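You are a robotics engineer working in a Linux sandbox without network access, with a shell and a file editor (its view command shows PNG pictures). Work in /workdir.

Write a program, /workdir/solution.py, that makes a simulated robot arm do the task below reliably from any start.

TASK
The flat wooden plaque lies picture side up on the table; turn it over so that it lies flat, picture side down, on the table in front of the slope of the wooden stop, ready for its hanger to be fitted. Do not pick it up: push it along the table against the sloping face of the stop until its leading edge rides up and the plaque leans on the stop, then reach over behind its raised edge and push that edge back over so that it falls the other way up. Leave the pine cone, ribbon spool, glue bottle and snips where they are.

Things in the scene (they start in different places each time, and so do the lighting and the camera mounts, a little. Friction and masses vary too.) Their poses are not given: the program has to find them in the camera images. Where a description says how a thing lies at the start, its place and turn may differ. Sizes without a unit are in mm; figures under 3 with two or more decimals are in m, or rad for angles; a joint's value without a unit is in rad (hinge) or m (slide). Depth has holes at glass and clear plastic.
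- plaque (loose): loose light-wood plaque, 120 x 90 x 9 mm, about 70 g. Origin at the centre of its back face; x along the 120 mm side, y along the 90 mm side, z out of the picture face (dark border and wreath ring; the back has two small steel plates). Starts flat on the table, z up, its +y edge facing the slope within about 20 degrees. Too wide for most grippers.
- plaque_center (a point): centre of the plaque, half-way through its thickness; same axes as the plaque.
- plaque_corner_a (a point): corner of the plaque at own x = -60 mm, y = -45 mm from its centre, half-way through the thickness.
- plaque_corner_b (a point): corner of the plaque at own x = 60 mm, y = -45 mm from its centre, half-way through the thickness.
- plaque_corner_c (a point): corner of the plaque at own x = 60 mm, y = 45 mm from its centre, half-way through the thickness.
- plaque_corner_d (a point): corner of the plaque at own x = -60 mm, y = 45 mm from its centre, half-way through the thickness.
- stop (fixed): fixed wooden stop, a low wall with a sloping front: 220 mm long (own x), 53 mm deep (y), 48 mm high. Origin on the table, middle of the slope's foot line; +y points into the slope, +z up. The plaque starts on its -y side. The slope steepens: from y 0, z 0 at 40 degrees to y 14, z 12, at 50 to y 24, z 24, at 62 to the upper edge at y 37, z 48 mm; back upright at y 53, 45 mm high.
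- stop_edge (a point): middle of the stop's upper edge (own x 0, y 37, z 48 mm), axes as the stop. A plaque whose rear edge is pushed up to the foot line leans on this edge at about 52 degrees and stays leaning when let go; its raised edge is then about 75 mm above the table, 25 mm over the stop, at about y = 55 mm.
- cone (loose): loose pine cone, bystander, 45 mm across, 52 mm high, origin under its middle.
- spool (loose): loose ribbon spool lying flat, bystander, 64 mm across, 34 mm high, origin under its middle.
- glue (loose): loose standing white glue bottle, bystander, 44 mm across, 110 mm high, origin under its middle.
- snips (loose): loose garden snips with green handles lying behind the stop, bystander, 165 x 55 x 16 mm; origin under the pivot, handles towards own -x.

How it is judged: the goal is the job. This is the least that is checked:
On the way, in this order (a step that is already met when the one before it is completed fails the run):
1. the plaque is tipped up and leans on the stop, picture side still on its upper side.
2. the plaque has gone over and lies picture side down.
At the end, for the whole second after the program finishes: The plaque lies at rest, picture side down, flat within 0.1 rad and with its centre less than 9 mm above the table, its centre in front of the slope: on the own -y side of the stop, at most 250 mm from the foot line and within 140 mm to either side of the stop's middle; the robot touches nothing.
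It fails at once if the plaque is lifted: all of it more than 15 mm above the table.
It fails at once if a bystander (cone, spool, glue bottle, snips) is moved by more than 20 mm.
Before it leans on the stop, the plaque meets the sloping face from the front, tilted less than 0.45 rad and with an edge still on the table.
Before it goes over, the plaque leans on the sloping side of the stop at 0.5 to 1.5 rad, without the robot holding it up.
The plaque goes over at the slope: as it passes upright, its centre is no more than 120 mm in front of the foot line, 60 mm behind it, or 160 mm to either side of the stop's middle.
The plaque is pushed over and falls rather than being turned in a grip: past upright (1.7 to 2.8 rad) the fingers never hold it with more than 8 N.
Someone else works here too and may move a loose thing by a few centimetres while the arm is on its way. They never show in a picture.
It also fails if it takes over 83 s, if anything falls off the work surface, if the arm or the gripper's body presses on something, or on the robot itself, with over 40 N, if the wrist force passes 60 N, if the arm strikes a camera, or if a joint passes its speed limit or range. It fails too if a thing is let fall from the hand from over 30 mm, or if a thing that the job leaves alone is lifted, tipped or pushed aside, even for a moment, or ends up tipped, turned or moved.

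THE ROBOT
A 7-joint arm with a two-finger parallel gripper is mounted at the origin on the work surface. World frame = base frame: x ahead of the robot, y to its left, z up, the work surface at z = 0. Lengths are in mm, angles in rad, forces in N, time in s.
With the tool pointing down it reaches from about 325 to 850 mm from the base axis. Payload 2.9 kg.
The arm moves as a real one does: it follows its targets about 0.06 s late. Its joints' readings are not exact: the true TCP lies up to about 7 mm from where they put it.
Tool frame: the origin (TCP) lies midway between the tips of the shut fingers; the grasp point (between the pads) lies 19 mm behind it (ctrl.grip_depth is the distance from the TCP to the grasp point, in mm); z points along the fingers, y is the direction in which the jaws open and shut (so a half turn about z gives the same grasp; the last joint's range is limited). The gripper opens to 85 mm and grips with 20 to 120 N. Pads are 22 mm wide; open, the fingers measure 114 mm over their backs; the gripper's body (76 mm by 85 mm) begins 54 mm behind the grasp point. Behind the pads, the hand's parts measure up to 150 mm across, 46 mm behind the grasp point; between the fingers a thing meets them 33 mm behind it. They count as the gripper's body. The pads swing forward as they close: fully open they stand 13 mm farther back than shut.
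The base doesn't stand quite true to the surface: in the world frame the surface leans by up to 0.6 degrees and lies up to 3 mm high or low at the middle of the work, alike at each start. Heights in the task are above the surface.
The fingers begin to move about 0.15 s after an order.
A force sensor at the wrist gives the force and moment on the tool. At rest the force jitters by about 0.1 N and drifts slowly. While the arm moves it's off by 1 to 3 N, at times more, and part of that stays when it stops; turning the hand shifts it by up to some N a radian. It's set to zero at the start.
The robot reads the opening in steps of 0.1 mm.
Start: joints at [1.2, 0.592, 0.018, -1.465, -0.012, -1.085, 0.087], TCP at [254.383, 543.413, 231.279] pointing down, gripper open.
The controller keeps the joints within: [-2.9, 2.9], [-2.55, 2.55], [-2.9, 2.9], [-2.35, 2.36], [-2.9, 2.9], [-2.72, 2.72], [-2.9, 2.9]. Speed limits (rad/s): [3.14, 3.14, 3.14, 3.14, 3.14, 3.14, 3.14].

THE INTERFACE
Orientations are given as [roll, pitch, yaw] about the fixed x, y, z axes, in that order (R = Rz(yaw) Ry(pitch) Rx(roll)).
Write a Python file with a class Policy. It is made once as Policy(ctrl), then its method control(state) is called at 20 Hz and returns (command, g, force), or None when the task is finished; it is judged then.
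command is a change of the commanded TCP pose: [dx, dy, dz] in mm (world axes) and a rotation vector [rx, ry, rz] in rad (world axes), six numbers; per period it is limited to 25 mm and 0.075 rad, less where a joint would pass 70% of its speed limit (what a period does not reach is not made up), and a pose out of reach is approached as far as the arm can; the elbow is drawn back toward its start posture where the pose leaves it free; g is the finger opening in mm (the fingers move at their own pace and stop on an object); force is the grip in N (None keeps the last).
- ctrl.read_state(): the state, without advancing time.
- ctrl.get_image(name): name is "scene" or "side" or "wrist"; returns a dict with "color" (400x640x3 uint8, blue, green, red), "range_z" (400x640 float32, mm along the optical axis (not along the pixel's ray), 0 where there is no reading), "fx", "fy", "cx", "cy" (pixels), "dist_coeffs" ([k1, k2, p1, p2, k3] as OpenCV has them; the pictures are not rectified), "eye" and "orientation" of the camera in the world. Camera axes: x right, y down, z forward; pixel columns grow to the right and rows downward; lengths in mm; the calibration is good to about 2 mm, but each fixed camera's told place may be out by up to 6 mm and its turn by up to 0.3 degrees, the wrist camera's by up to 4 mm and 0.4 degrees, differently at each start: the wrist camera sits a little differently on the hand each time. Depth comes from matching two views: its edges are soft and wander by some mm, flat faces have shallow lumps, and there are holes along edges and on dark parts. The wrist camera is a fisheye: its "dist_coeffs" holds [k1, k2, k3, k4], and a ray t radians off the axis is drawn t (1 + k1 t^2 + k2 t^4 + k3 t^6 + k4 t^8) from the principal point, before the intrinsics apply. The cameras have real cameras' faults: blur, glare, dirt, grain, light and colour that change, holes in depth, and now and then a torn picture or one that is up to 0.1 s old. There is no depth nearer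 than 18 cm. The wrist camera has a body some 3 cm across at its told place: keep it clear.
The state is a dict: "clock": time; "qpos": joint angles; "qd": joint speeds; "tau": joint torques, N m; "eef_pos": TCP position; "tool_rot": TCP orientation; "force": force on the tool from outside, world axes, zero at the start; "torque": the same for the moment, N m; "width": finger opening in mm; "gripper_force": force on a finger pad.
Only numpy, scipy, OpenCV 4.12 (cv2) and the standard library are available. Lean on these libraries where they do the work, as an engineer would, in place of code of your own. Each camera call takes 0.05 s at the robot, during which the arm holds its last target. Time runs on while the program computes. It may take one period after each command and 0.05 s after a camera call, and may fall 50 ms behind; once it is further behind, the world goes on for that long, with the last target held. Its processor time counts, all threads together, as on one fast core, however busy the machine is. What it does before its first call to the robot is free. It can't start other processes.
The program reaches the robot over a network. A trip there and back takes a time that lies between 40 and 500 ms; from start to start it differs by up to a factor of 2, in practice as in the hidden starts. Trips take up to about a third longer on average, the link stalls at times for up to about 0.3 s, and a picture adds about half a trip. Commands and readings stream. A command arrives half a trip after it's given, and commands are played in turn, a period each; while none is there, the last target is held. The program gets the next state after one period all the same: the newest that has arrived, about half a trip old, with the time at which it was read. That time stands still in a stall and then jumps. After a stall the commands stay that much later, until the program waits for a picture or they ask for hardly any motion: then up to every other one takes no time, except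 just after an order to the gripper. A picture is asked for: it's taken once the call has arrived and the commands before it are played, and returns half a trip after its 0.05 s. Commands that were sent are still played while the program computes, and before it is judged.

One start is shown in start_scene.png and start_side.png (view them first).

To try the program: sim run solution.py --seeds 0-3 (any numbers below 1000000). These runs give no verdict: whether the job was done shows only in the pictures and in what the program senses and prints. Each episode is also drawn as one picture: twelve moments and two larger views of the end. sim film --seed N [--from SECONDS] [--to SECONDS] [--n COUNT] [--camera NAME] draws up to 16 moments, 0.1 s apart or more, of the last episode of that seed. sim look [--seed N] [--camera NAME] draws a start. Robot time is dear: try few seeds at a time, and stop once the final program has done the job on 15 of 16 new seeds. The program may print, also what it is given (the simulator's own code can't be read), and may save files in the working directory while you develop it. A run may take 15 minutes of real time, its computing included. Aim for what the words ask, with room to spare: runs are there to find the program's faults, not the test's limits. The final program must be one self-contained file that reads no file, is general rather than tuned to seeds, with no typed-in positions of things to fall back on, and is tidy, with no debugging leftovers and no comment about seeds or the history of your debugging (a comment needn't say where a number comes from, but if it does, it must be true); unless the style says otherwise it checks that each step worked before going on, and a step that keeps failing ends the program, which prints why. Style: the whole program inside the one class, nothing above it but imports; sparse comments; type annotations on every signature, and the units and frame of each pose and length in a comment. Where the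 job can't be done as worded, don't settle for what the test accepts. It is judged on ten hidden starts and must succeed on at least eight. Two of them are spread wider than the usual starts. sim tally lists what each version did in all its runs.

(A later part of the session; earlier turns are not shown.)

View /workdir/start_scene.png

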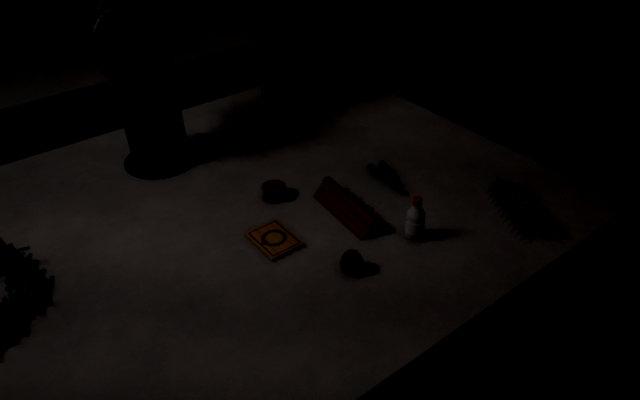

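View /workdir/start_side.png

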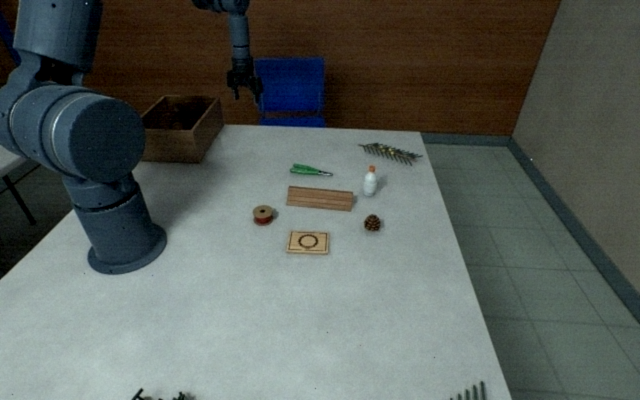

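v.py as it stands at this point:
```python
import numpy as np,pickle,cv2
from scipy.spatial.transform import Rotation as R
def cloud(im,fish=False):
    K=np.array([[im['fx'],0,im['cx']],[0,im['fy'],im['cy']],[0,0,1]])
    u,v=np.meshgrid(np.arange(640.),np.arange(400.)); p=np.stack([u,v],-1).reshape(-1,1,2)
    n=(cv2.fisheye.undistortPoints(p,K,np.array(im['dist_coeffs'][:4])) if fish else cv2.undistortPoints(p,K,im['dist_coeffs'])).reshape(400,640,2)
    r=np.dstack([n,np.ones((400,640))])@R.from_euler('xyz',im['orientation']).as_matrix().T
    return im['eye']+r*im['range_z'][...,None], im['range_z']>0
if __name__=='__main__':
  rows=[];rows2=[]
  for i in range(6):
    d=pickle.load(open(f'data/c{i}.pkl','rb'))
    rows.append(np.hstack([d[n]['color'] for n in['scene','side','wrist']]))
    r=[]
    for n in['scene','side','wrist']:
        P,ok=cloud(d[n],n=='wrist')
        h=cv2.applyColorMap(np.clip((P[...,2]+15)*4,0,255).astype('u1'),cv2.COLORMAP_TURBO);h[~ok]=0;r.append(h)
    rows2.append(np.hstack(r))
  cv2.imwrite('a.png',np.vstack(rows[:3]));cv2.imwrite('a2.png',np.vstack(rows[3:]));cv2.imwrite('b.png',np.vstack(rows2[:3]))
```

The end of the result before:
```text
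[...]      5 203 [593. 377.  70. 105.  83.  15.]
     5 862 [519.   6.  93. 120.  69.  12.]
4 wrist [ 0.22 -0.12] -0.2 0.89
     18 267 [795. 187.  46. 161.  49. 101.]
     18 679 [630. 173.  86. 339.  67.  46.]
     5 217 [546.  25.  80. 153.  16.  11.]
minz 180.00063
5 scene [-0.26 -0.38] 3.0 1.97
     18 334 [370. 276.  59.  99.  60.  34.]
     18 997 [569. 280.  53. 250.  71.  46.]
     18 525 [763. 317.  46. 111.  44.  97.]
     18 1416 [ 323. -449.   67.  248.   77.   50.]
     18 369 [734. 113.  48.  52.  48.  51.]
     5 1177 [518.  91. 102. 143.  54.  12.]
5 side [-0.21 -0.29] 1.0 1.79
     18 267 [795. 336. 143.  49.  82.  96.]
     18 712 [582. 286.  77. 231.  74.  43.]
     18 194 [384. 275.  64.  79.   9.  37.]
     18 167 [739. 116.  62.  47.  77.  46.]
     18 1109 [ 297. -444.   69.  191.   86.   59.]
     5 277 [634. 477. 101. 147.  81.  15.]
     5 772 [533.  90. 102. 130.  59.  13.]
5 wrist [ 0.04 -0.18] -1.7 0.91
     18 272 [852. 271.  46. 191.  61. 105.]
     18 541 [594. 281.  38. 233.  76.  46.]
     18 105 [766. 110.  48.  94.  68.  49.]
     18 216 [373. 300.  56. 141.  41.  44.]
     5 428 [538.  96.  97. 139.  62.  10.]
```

```bash
cd /workdir; cat > solution.py <<'E'
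from typing import Any, Generator, NamedTuple, Optional

import cv2
import numpy as np
from scipy import ndimage
from scipy.interpolate import CubicHermiteSpline
from scipy.optimize import least_squares
from scipy.spatial.transform import Rotation


class Policy:
    """Turns the plaque over: push it up the stop, then tip it back from behind.

    Lengths are in mm, angles in rad, forces in N, times in s.
    World frame: the robot's base. Stop frame: origin in the middle of the slope's foot line,
    x along it, y into the slope, z up from the table.
    A hand pose is [x, y, z, yaw] of the TCP with the tool pointing down; at yaw 0 the jaws open
    along the frame's x and the wrist camera is on the +y side.
    """

    Steps = Generator[np.ndarray, None, Any]  # yields one six-number command per period

    class Plaque(NamedTuple):
        centre: np.ndarray  # middle of the upper face, mm, stop frame
        yaw: float  # of the long edge from the stop's x, rad
        tilt: float  # rad, positive with the +y edge raised

    class StepFailed(Exception):
        pass

    PERIOD = 0.05  # s
    TIME_LIMIT = 83.0  # s
    STOP_LENGTH = 220.0  # mm
    STOP_PROFILE = np.array([[0, 0], [14, 12], [24, 24], [37, 48], [53, 45], [53, 0]], float)  # y, z, mm, stop frame
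    LENGTH, WIDTH, THICKNESS = 120.0, 90.0, 9.0  # plaque, mm
    OPENING = 50.0  # mm between the fingers, so that they push at two points
    PAD_HALF = 11.0  # mm from the TCP to the side of the pads that pushes
    TIP_SETBACK = 4.0  # mm that the fingertips stand behind the TCP at this opening
    VIEW = np.array([0.0, -170.0, 190.0, 0.0])  # hand pose for the overview, stop frame

    def __init__(self, ctrl: Any) -> None:
        self.ctrl = ctrl
        self.state = ctrl.read_state()
        self.rays: dict[str, np.ndarray] = {}
        self.stop = np.zeros(3)  # x, y (mm), yaw (rad) of the stop, world frame
        self.table_z = 0.0  # mm, world frame
        self.target = self.measured()  # commanded hand pose, world frame
        self.plan = self.run()

    def control(self, state: dict) -> Optional[tuple]:
        self.state = state
        command = next(self.plan, None)
        return None if command is None else (command, self.OPENING, None)

    # ---- frames

    @staticmethod
    def turn(angle: float) -> np.ndarray:
        return np.array([[np.cos(angle), -np.sin(angle)], [np.sin(angle), np.cos(angle)]])

    def to_stop(self, points: np.ndarray, stop: np.ndarray) -> np.ndarray:
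        """Points [world x, world y, height] in the frame of a stop at world [x, y, yaw], mm."""
        local = points.copy()
        local[..., :2] = (points[..., :2] - stop[:2]) @ self.turn(stop[2])
        return local

    def to_world(self, pose: np.ndarray) -> np.ndarray:
        """Hand pose, from the stop frame to the world frame."""
        xy = self.stop[:2] + self.turn(self.stop[2]) @ pose[:2]
        return np.array([*xy, pose[2] + self.table_z, pose[3] + self.stop[2]])

    def measured(self) -> np.ndarray:
        """Hand pose as the joints read it, world frame."""
        return np.array([*self.state["eef_pos"], self.state["tool_rot"][2] - np.pi / 2])

    # ---- perception

    def cloud(self, camera: str) -> tuple[np.ndarray, np.ndarray, dict]:
        """Per pixel [world x, world y, height above the table] in mm, NaN without depth; the table
        as world z = [x, y, 1] @ plane; and the picture."""
        image = self.ctrl.get_image(camera)
        depth = image["range_z"]
        if camera not in self.rays:
            matrix = np.array([[image["fx"], 0, image["cx"]], [0, image["fy"], image["cy"]], [0, 0, 1]])
            pixels = np.indices(depth.shape, dtype=np.float32)[::-1].reshape(2, -1).T.reshape(-1, 1, 2).copy()
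            undistort = cv2.fisheye.undistortPoints if camera == "wrist" else cv2.undistortPoints
            flat = undistort(pixels, matrix, np.asarray(image["dist_coeffs"], float))
            self.rays[camera] = np.dstack([flat.reshape(*depth.shape, 2), np.ones_like(depth)])
        rotation = Rotation.from_euler("xyz", image["orientation"]).as_matrix()
        points = (self.rays[camera] * np.where(depth > 0, depth, np.nan)[..., None]) @ rotation.T + image["eye"]
        sample = points[::3, ::3].reshape(-1, 3)
        near = np.hypot(*(sample[:, :2] - image["eye"][:2]).T) < 350 if camera == "wrist" else np.hypot(*sample[:, :2].T) < 950
        sample = sample[near & (np.abs(sample[:, 2]) < 30)]
        design = np.c_[sample[:, :2], np.ones(len(sample))]
        plane = np.array([0.0, 0.0, np.median(sample[:, 2]) if len(sample) else 0.0])
        for tolerance in (10, 6, 4, 3):
            keep = np.abs(design @ plane - sample[:, 2]) < tolerance
            plane = np.linalg.lstsq(design[keep], sample[keep, 2], rcond=None)[0]
        points[..., 2] -= points[..., :2] @ plane[:2] + plane[2]
        return points, plane, image
E
cat > cap2.py <<'E'
exec(open('/workdir/solution.py').read())
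import pickle,os
Base=Policy
class Policy(Base):
    def go(s,goal,v=250):
        a=s.target.copy();d=goal-a;n=int(max(np.linalg.norm(d[:3])/v,abs(d[3])/.6,.3)*1.5*20)
        for i in range(1,n+1):
            t=i/n;p=a+d*t*t*(3-2*t);e=p-s.target;s.target=p
            yield np.array([*e[:3],0,0,e[3]])
        for i in range(12):
            yield np.zeros(6)
            if i%3==0: print(' settle',s.state['clock'],(s.measured()-s.target).round(2),s.state['tool_rot'].round(3),s.state['force'].round(1),abs(s.state['qd']).max().round(3))
        print(s.state['qpos'].round(2),s.state['width'])
    def run(s):
        P,pl,im=s.cloud('side')
        L,m=ndimage.label((P[...,2]>18)&(abs(P[...,1]-200)<250)&(abs(P[...,0]-550)<300))
        q=P[L==np.argmax(np.bincount(L.ravel())[1:])+1]
        c=q.mean(0);ev=np.linalg.eigh(np.cov(q[:,:2].T))[1][:,1];yaw=np.arctan(ev[1]/ev[0])
        s.stop=np.array([*(c[:2]-s.turn(yaw)@[0,28]),yaw]);print(s.stop)
        out=[]
        for p in ([0,-170,230,0],[0,-170,190,0],[0,-250,85,0],[0,-290,25,0]):
            yield from s.go(s.to_world(np.array(p,float)))
            out.append((s.ctrl.get_image('wrist'),s.state,s.ctrl.get_image('side'),s.ctrl.get_image('scene')))
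        yield from s.go(s.to_world(np.array([0,-290,10,0.])))
        f0=s.state['force'];back=0
        for i in range(200):
            st=s.state;print(i,round(st['clock'],2),round(s.target[2],2),st['eef_pos'][2].round(2),(st['force']-f0).round(1),st['width'])
            if st['force'][2]-f0[2]>4 or back: back+=1
            if back>30:break
            dz=-.2 if not back else(0 if back<10 else .2)
            s.target[2]+=dz
            yield np.array([0,0,dz,0,0,0])
        i=0
        while os.path.exists(f'data/w{i}.pkl'): i+=1
        pickle.dump((s.stop,out),open(f'data/w{i}.pkl','wb'))
E
(cat solution.py; tail -n +2 cap2.py) > t.py; sim run t.py --seeds 1-2
```

```text
seed 1: ran (17.57 s)
  peaks (forces smoothed over 0.04 s; joint_speed as a share of its limit): {'wrist_N': 11.18, 'joint_speed': 0.25}
  printed:
    [5.48875042e+02 1.36022036e+02 3.26625576e-01]
     settle 4.1667 [ 1.02  3.75  2.07 -0.01] [ 3.141 -0.     1.892] [ 1.2  2.3 -0.2] 0.076
     settle 4.3167 [ 2.36  2.31  2.27 -0.  ] [ 3.141 -0.     1.896] [ 1.5  2.1 -0. ] 0.007
     settle 4.4667 [ 2.27  2.28  2.35 -0.  ] [ 3.141 -0.     1.896] [ 1.1  2.3 -0.5] 0.004
     settle 4.6167 [ 2.59  2.4   2.64 -0.  ] [ 3.141 -0.     1.897] [ 1.3  2.2 -0.1] 0.003
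    [ 0.01  0.59  0.04 -1.45 -0.03 -1.09 -1.84] 49.956
     settle 5.9 [ 2.19  2.54  9.93 -0.  ] [-3.138e+00 -1.000e-03  1.897e+00] [ 0.2  3.1 -1.1] 0.245
     settle 6.05 [ 0.62  2.54 -1.44 -0.  ] [-3.134e+00 -2.000e-03  1.897e+00] [ 1.6  2.3 -1. ] 0.009
     settle 6.2 [ 0.77  2.35 -0.84 -0.  ] [-3.135e+00 -2.000e-03  1.896e+00] [ 0.8  2.8 -0.4] 0.038
     settle 6.35 [ 0.99  2.47 -0.4  -0.  ] [-3.136e+00 -1.000e-03  1.897e+00] [ 1.   2.2 -0.4] 0.012
    [ 0.02  0.65  0.03 -1.49 -0.02 -1.01 -1.84] 49.956
     settle 7.9333 [-4.78  6.35  7.07 -0.01] [-3.134e+00 -3.000e-03  1.888e+00] [1.3 0.9 0.1] 0.236
     settle 8.0833 [-0.92  1.55 -0.87 -0.01] [-3.136e+00 -3.000e-03  1.892e+00] [ 0.9  2.1 -0.4] 0.027
     settle 8.2333 [ 0.54  2.25 -0.23 -0.  ] [-3.138e+00 -2.000e-03  1.894e+00] [ 1.   2.7 -1.2] 0.011
     settle 8.3833 [ 1.01  2.51  0.23 -0.  ] [-3.138e+00 -2.000e-03  1.896e+00] [1.3 2.5 0.5] 0.013
    [-0.11  0.83  0.04 -1.46 -0.04 -0.86 -1.95] 49.956
     settle 9.6667 [ 2.38  9.97 19.    0.  ] [3.135 0.004 1.898] [ 1.7  1.  -1. ] 0.355
     settle 9.8167 [ 1.07  1.42 -0.39 -0.  ] [-3.138e+00 -2.000e-03  1.895e+00] [ 1.7  1.2 -1.3] 0.041
     settle 9.9667 [ 2.56  2.48  1.1  -0.  ] [-3.141e+00 -1.000e-03  1.897e+00] [ 0.9  2.5 -0.6] 0.04
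     settle 10.1167 [ 3.1   2.65  1.46 -0.  ] [ 3.141 -0.     1.897] [2.4 2.6 0.9] 0.009
    [-0.17  0.94  0.06 -1.41 -0.07 -0.79 -1.99] 49.956
     settle 11.3917 [ 6.69  3.32 11.33  0.  ] [3.132e+00 3.000e-03 1.899e+00] [ 1.9  2.2 -0.9] 0.116
     settle 11.5417 [3.54 2.73 3.18 0.  ] [3.140e+00 1.000e-03 1.898e+00] [ 0.7  1.9 -0.3] 0.039
     settle 11.6917 [3.64 2.55 3.12 0.  ] [3.140e+00 1.000e-03 1.898e+00] [1.5 2.3 0.1] 0.002
     settle 11.8417 [3.45 2.37 2.99 0.  ] [3.140e+00 1.000e-03 1.898e+00] [1.4 1.9 0.5] 0.005
    [-0.17  0.96  0.06 -1.41 -0.07 -0.77 -1.99] 49.956
    0 11.94 10.0 12.87 [0. 0. 0.] 49.956
    1 11.99 9.8 12.88 [ 0.4 -0.3  0.1] 49.956
    2 12.04 9.6 13.02 [ 0.6 -0.   0.2] 49.956
    3 12.09 9.4 12.99 [0.4 0.1 0. ] 49.956
    4 12.13 9.2 12.92 [-0.1  0.1 -0.1] 49.956
    5 12.19 9.0 12.84 [-0.1  0.5  0.5] 49.956
    6 12.24 8.8 12.61 [-0.2  0.4  0.5] 49.956
    7 12.29 8.6 12.43 [0.1 0.4 0.3] 49.956
    8 12.34 8.4 12.45 [0.2 0.  0.3] 49.956
    9 12.39 8.2 12.06 [ 0.5 -0.   0.3] 49.956
    10 12.44 8.0 11.28 [0.3 0.  0.5] 49.956
    11 12.49 7.8 10.75 [-0.3  0.5  0.7] 49.956
    12 12.54 7.6 10.46 [-0.2  0.5  0.5] 49.956
    13 12.59 7.4 10.17 [0.2 1.1 0.5] 49.956
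    14 12.64 7.2 9.95 [-0.2  0.6  0.5] 49.956
    15 12.69 7.0 9.84 [-0.2  0.8  0.9] 49.956
    16 12.74 6.8 9.69 [-0.3  0.   1. ] 49.956
    17 12.79 6.6 9.46 [-0.4  0.5  0.5] 49.956
    18 12.84 6.4 9.24 [0.1 0.7 0.2] 49.956
    19 12.89 6.2 9.09 [0.5 0.  0.1] 49.956
    20 12.94 6.0 8.89 [0.3 0.6 0.4] 49.956
    21 12.99 5.8 8.63 [0.5 0.2 0.4] 49.956
    22 13.04 5.6 8.41 [-0.1  0.3  0.4] 49.956
    23 13.09 5.4 8.27 [0.3 1.  0. ] 49.956
    24 13.14 5.2 8.16 [-0.1  0.6  0.7] 49.956
    25 13.19 5.0 8.01 [-0.2  0.1  0.1] 49.956
    26 13.24 4.8 7.78 [0.2 0.2 0.3] 49.956
    27 13.29 4.6 7.55 [0.1 0.8 0.3] 49.956
    28 13.33 4.4 7.37 [0.2 0.6 0.2] 49.956
    29 13.39 4.2 7.16 [0.3 0.4 0.1] 49.956
    30 13.44 4.0 6.95 [-0.3  0.   0.1] 49.956
    31 13.49 3.8 6.71 [0.  0.5 0.3] 49.956
    32 13.53 3.6 6.54 [0.  0.6 0.4] 49.956
    33 13.59 3.4 6.32 [0.3 0.  0.4] 49.956
    34 13.64 3.2 6.1 [ 0.2  0.3 -0.1] 49.956
    35 13.69 3.0 5.88 [0.3 0.4 0.1] 49.956
    36 13.74 2.8 5.68 [0.4 0.3 0.3] 49.956
    37 13.79 2.6 5.48 [-0.   0.6 -0.2] 49.956
    38 13.84 2.4 5.25 [ 0.3  0.4 -0.7] 49.956
    39 13.89 2.2 5.07 [ 0.3  0.4 -0.2] 49.956
    40 13.94 2.0 4.86 [-0.1  0.6 -0.2] 49.956
    41 13.99 1.8 4.63 [0.4 0.4 0.1] 49.956
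    42 14.04 1.6 4.43 [0.1 0.3 0.4] 49.956
    43 14.09 1.4 4.23 [-0.   0.5  0.4] 49.956
    44 14.14 1.2 4.01 [-0.2  0.5  0.3] 49.956
    45 14.19 1.0 3.8 [0.3 0.3 0.8] 49.956
    46 14.24 0.8 3.6 [0.1 0.7 0.4] 49.956
    47 14.29 0.6 3.38 [-0.3  1.   0.5] 49.956
    48 14.34 0.4 3.17 [-0.1  0.5  0.5] 49.956
    49 14.39 0.2 2.99 [0.  0.3 0.1] 49.956
    50 14.44 0.0 2.77 [-0.4  0.5 -0.5] 49.956
    51 14.49 -0.2 2.55 [-0.1  0.6  0.2] 49.956
    52 14.54 -0.4 2.35 [-0.1  0.7  0.6] 49.956
    53 14.59 -0.6 2.3 [-0.3  1.   2.4] 49.956
    54 14.64 -0.8 2.27 [-0.7  1.2  4.6] 49.956
    55 14.69 -0.8 2.25 [-0.8  1.2  5.6] 49.956
    56 14.74 -0.8 2.22 [-1.4  1.5  8.6] 49.956
    57 14.79 -0.8 2.2 [-1.3  1.7  9.9] 49.956
    58 14.84 -0.8 2.19 [-1.6  2.1 11.3] 49.956
    59 14.89 -0.8 2.19 [-1.4  2.1 10.7] 49.956
    60 14.94 -0.8 2.19 [-1.7  2.2 11. ] 49.956
    61 14.99 -0.8 2.19 [-1.5  2.3 11. ] 49.956
    62 15.04 -0.8 2.19 [-1.4  2.1 11.1] 49.956
    63 15.09 -0.8 2.19 [-1.6  2.  11.2] 49.956
    64 15.14 -0.6 2.19 [-1.5  2.1 11. ] 49.956
    65 15.19 -0.4 2.19 [-1.7  2.  10.9] 49.956
    66 15.24 -0.2 2.19 [-1.4  2.3 11. ] 49.956
    67 15.29 0.0 2.19 [-1.4  2.  11.1] 49.956
    68 15.34 0.2 2.19 [-1.4  2.2 10.8] 49.956
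    69 15.39 0.4 2.19 [-1.7  2.  11. ] 49.956
    70 15.44 0.6 2.19 [-1.4  2.  11.3] 49.956
    71 15.49 0.8 2.19 [-1.5  2.1 10.9] 49.956
    72 15.54 1.0 2.19 [-1.5  2.1 11. ] 49.956
    73 15.59 1.2 2.19 [-1.5  2.  10.9] 49.956
    74 15.64 1.4 2.19 [-1.7  2.1 11. ] 49.956
    75 15.69 1.6 2.19 [-1.3  2.1 10.9] 49.956
    76 15.74 1.8 2.19 [-1.6  2.2 11. ] 49.956
    77 15.79 2.0 2.19 [-1.4  2.  11.1] 49.956
    78 15.84 2.2 2.19 [-1.6  2.  11. ] 49.956
    79 15.89 2.4 2.19 [-1.7  2.1 10.8] 49.956
    80 15.94 2.6 2.19 [-1.5  2.  11.1] 49.956
    81 15.99 2.8 2.19 [-1.4  1.9 10.9] 49.956
    82 16.04 3.0 2.19 [-1.7  2.2 10.7] 49.956
    83 16.09 3.2 2.19 [-1.7  2.  10.8] 49.956
    84 16.14 3.4 2.19 [-1.6  2.2 10.8] 49.956
seed 2: ran (17.32 s)
  peaks (forces smoothed over 0.04 s; joint_speed as a share of its limit): {'wrist_N': 16.62, 'joint_speed': 0.2}
  printed:
    [ 5.73324116e+02  1.89850385e+02 -2.78646525e-01]
     settle 3.6667 [ 1.2   3.94  2.09 -0.  ] [ 3.141e+00 -1.000e-03  1.288e+00] [ 0.1 -0.9  0.2] 0.075
     settle 3.8167 [ 2.36  2.38  2.28 -0.  ] [ 3.141e+00 -1.000e-03  1.290e+00] [-0.3  0.1  0.4] 0.015
     settle 3.9667 [2.47 3.11 2.13 0.  ] [-3.142 -0.     1.293] [-0.2 -0.   0.2] 0.01
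     settle 4.1167 [2.69 3.13 2.04 0.  ] [-3.142 -0.     1.294] [-0.  -0.3  0.3] 0.019
    [ 0.21  0.5  -0.09 -1.64  0.05 -1.   -1.2 ] 49.956
     settle 5.375 [ 1.65  1.47 10.71  0.  ] [3.141 0.004 1.293] [-0.5  1.1 -1.4] 0.248
     settle 5.525 [0.77 1.17 0.28 0.  ] [-3.137  0.006  1.292] [-0.8  0.  -0.8] 0.029
     settle 5.6667 [ 0.83  1.53  0.48 -0.  ] [-3.137  0.004  1.292] [ 0.  -0.3 -0.7] 0.011
     settle 5.825 [ 1.16  2.03  0.48 -0.  ] [-3.137e+00  3.000e-03  1.292e+00] [-0.2 -0.1  0.1] 0.04
    [ 0.2   0.55 -0.08 -1.69  0.05 -0.9  -1.2 ] 49.956
     settle 7.375 [ 5.210e+00  7.220e+00  1.464e+01 -1.000e-02] [ 3.135e+00 -2.000e-03  1.286e+00] [-0.8 -0.5  0.2] 0.296
     settle 7.525 [ 2.35  1.1   3.56 -0.01] [ 3.140e+00 -1.000e-03  1.287e+00] [ 0.2 -0.5 -0.3] 0.022
     settle 7.675 [ 2.62  1.28  3.76 -0.  ] [ 3.139e+00 -1.000e-03  1.288e+00] [ 0.2 -1.  -0.1] 0.012
     settle 7.825 [ 2.72  1.64  3.83 -0.  ] [ 3.139e+00 -1.000e-03  1.289e+00] [-0.5 -0.4  0.1] 0.011
    [ 0.05  0.68 -0.08 -1.83  0.09 -0.64 -1.37] 49.956
     settle 9.0833 [ 7.54  8.75 14.91  0.  ] [3.136 0.004 1.294] [ 0.3 -1.4 -1.4] 0.352
     settle 9.2417 [ 1.43  1.32 -0.66 -0.  ] [-3.137  0.004  1.291] [-0.7 -0.2 -1.8] 0.033
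     settle 9.3833 [ 1.6   2.68 -0.63  0.  ] [-3.137e+00  3.000e-03  1.293e+00] [-1.3 -0.2 -0.4] 0.015
     settle 9.5417 [1.58 3.17 0.26 0.  ] [-3.138e+00  1.000e-03  1.293e+00] [-0.1 -0.5 -0.8] 0.026
    [-0.03  0.78 -0.07 -1.86  0.1  -0.5  -1.46] 49.956
     settle 10.7917 [ 4.84  2.38  9.01 -0.  ] [ 3.135e+00 -1.000e-03  1.291e+00] [-0.1 -0.4 -0.1] 0.138
     settle 10.95 [ 1.82  2.57  2.02 -0.  ] [-3.14   0.     1.291] [ 0.1 -0.3 -0.2] 0.014
     settle 11.1 [ 1.96  2.76  2.08 -0.  ] [-3.141 -0.     1.291] [-0.1  0.1  0. ] 0.01
     settle 11.25 [ 1.96  2.99  2.08 -0.  ] [-3.141e+00 -1.000e-03  1.291e+00] [-0.1  0.2 -0.1] 0.009
    [-0.03  0.81 -0.07 -1.86  0.11 -0.47 -1.47] 49.956
    0 11.34 10.0 12.04 [0. 0. 0.] 49.956
    1 11.39 9.8 12.05 [-0.1 -0.2  0.3] 49.956
    2 11.45 9.6 11.98 [-0.  -0.2  0.1] 49.956
    3 11.5 9.4 12.0 [-0.2 -0.3  0.3] 49.956
    4 11.54 9.2 12.01 [ 0.1 -0.1  0.3] 49.956
    5 11.6 9.0 11.96 [-0.2  0.   0.1] 49.956
    6 11.64 8.8 11.96 [ 0.   0.7 -0.2] 49.956
    7 11.7 8.6 12.06 [0.1 0.2 0.2] 49.956
    8 11.75 8.4 11.77 [0.7 0.1 0.4] 49.956
    9 11.8 8.2 11.2 [-0.4  0.2  0.4] 49.956
    10 11.85 8.0 10.77 [ 0.5 -0.1  0.5] 49.956
    11 11.89 7.8 10.46 [-0.1  0.   0.1] 49.956
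    12 11.95 7.6 10.07 [ 0.4 -0.   0.8] 49.956
    13 12.0 7.4 9.9 [ 0.5 -0.   0.4] 49.956
    14 12.05 7.2 9.71 [ 0.4 -0.1  0.2] 49.956
    15 12.09 7.0 9.55 [0.3 0.1 0.1] 49.956
    16 12.15 6.8 9.36 [0.4 0.4 0.1] 49.956
    17 12.19 6.6 9.2 [0.3 0.2 0. ] 49.956
    18 12.24 6.4 8.99 [ 0.6 -0.1 -0.2] 49.956
    19 12.3 6.2 8.81 [-0.5  0.1  0.1] 49.956
    20 12.35 6.0 8.82 [ 0.6 -0.2  0.3] 49.956
    21 12.4 5.8 8.78 [0.3 0.3 0.5] 49.956
    22 12.44 5.6 8.63 [ 0.4  0.  -0.1] 49.956
    23 12.5 5.4 8.37 [ 0.1 -0.6 -0.4] 49.956
    24 12.55 5.2 8.16 [ 0.1 -0.4 -0.2] 49.956
    25 12.59 5.0 7.98 [-0.1 -0.3 -0.3] 49.956
    26 12.65 4.8 7.73 [-0.1 -0.2  0.1] 49.956
    27 12.69 4.6 7.56 [-0.  -0.3  0.2] 49.956
    28 12.75 4.4 7.34 [0.4 0.3 0.1] 49.956
    29 12.8 4.2 7.24 [0.  0.5 0.1] 49.956
    30 12.85 4.0 7.14 [-0.1  0.2  0.5] 49.956
    31 12.9 3.8 6.94 [-0.4  0.1  0.1] 49.956
    32 12.95 3.6 6.71 [ 0.2 -0.3  0.2] 49.956
    33 13.0 3.4 6.51 [ 0.1 -0.2 -0. ] 49.956
    34 13.04 3.2 6.33 [0.  0.  0.1] 49.956
    35 13.09 3.0 6.11 [0.  0.2 0.1] 49.956
    36 13.15 2.8 5.86 [0.3 0.  0.1] 49.956
    37 13.19 2.6 5.7 [-0.  -0.4 -0.1] 49.956
    38 13.25 2.4 5.43 [-0.2  0.6  0.6] 49.956
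    39 13.29 2.2 5.27 [0.4 0.5 0.3] 49.956
    40 13.35 2.0 5.04 [-0.1 -0.  -0.4] 49.956
    41 13.39 1.8 4.85 [0.3 0.1 0.1] 49.956
    42 13.44 1.6 4.64 [-0. -0. -0.] 49.956
    43 13.5 1.4 4.4 [ 0.1 -0.2  0.2] 49.956
    44 13.55 1.2 4.18 [-0.3  0.1 -0.2] 49.956
    45 13.6 1.0 3.97 [-0.2 -0.1  0. ] 49.956
    46 13.64 0.8 3.8 [-0.   0.3  0. ] 49.956
    47 13.7 0.6 3.63 [ 0.3 -0.4 -0.3] 49.956
    48 13.75 0.4 3.57 [ 0.2 -0.1 -0.1] 49.956
    49 13.8 0.2 3.39 [ 0.1 -0.2 -0.2] 49.956
    50 13.84 0.0 3.18 [ 0.3 -0.  -0.3] 49.956
    51 13.9 -0.2 2.94 [ 0.5  0.2 -0.1] 49.956
    52 13.95 -0.4 2.74 [ 0.1  0.  -0.2] 49.956
    53 14.0 -0.6 2.52 [ 0.  -0.2 -0.2] 49.956
    54 14.04 -0.8 2.35 [ 0.1  0.3 -0.2] 49.956
    55 14.09 -1.0 2.14 [ 0.2 -0.  -0. ] 49.956
    56 14.15 -1.2 1.9 [0.7 0.1 0.1] 49.956
    57 14.19 -1.4 1.75 [0.3 0.2 0.3] 49.956
    58 14.25 -1.6 1.5 [ 0.4  0.3 -0. ] 49.956
    59 14.3 -1.8 1.29 [0.5 0.5 0.3] 49.956
    60 14.34 -2.0 1.24 [-0.2  0.8  2.9] 49.956
    61 14.39 -2.2 1.2 [-0.5  0.6  6.3] 49.956
    62 14.45 -2.2 1.16 [-1.   1.4  9.5] 49.956
    63 14.5 -2.2 1.13 [-1.7  1.2 12.7] 49.956
    64 14.55 -2.2 1.11 [-2.2  1.9 14.8] 49.956
    65 14.59 -2.2 1.09 [-2.3  2.  16.4] 49.956
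    66 14.65 -2.2 1.1 [-2.4  1.7 16.4] 49.956
    67 14.69 -2.2 1.09 [-2.5  1.8 16.4] 49.956
    68 14.75 -2.2 1.1 [-2.3  1.3 16.4] 49.956
    69 14.8 -2.2 1.09 [-2.8  1.4 16.2] 49.956
    70 14.85 -2.2 1.09 [-2.9  1.2 16.2] 49.956
    71 14.9 -2.0 1.09 [-2.8  1.3 16.4] 49.956
    72 14.94 -1.8 1.09 [-2.8  1.  16.2] 49.956
    73 14.99 -1.6 1.1 [-3.   1.3 16. ] 49.956
    74 15.05 -1.4 1.11 [-2.2  3.1 14.6] 49.956
    75 15.09 -1.2 1.11 [-2.7  3.5 14.3] 49.956
    76 15.15 -1.0 1.11 [-2.5  3.7 14.5] 49.956
    77 15.2 -0.8 1.11 [-2.3  3.8 13.8] 49.956
    78 15.24 -0.6 1.12 [-2.3  3.9 13.9] 49.956
    79 15.3 -0.4 1.12 [-2.2  4.2 13.6] 49.956
    80 15.34 -0.2 1.12 [-2.2  4.3 13.4] 49.956
    81 15.4 0.0 1.12 [-2.3  4.6 13.3] 49.956
    82 15.44 0.2 1.12 [-2.   4.8 13.1] 49.956
    83 15.49 0.4 1.13 [-2.1  4.8 13.1] 49.956
    84 15.55 0.6 1.13 [-2.   5.2 12.6] 49.956
    85 15.6 0.8 1.13 [-2.3  5.2 12.3] 49.956
    86 15.65 1.0 1.13 [-2.   5.  11.7] 49.956
    87 15.7 1.2 1.15 [-1.8  3.  10.3] 49.956
    88 15.74 1.4 1.16 [-1.6  3.6  9.7] 49.956
    89 15.79 1.6 1.16 [-1.7  3.1  9.1] 49.956
    90 15.85 1.8 1.16 [-1.7  3.3  8.7] 49.956
    91 15.89 2.0 1.17 [-1.5  3.2  8.2] 49.956
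seed 1 drawn, picture: /workdir/pics/film_8_1.png
seed 2 drawn, picture: /workdir/pics/film_8_2.png
2 run
```

```bash
cd /workdir; cat > v2.py <<'E'
import numpy as np,pickle,cv2
from v import cloud
s,out=pickle.load(open('data/w0.pkl','rb'))
rows=[]
for w,st,side,scene in out:
    P,ok=cloud(w,True)
    h=cv2.applyColorMap(np.clip((P[...,2]+15)*4,0,255).astype('u1'),cv2.COLORMAP_TURBO);h[~ok]=0
    rows.append(np.hstack([w['color'],h,scene['color']]))
cv2.imwrite('a.png',np.vstack(rows))
E
python3 v2.py
```

View /workdir/a.png

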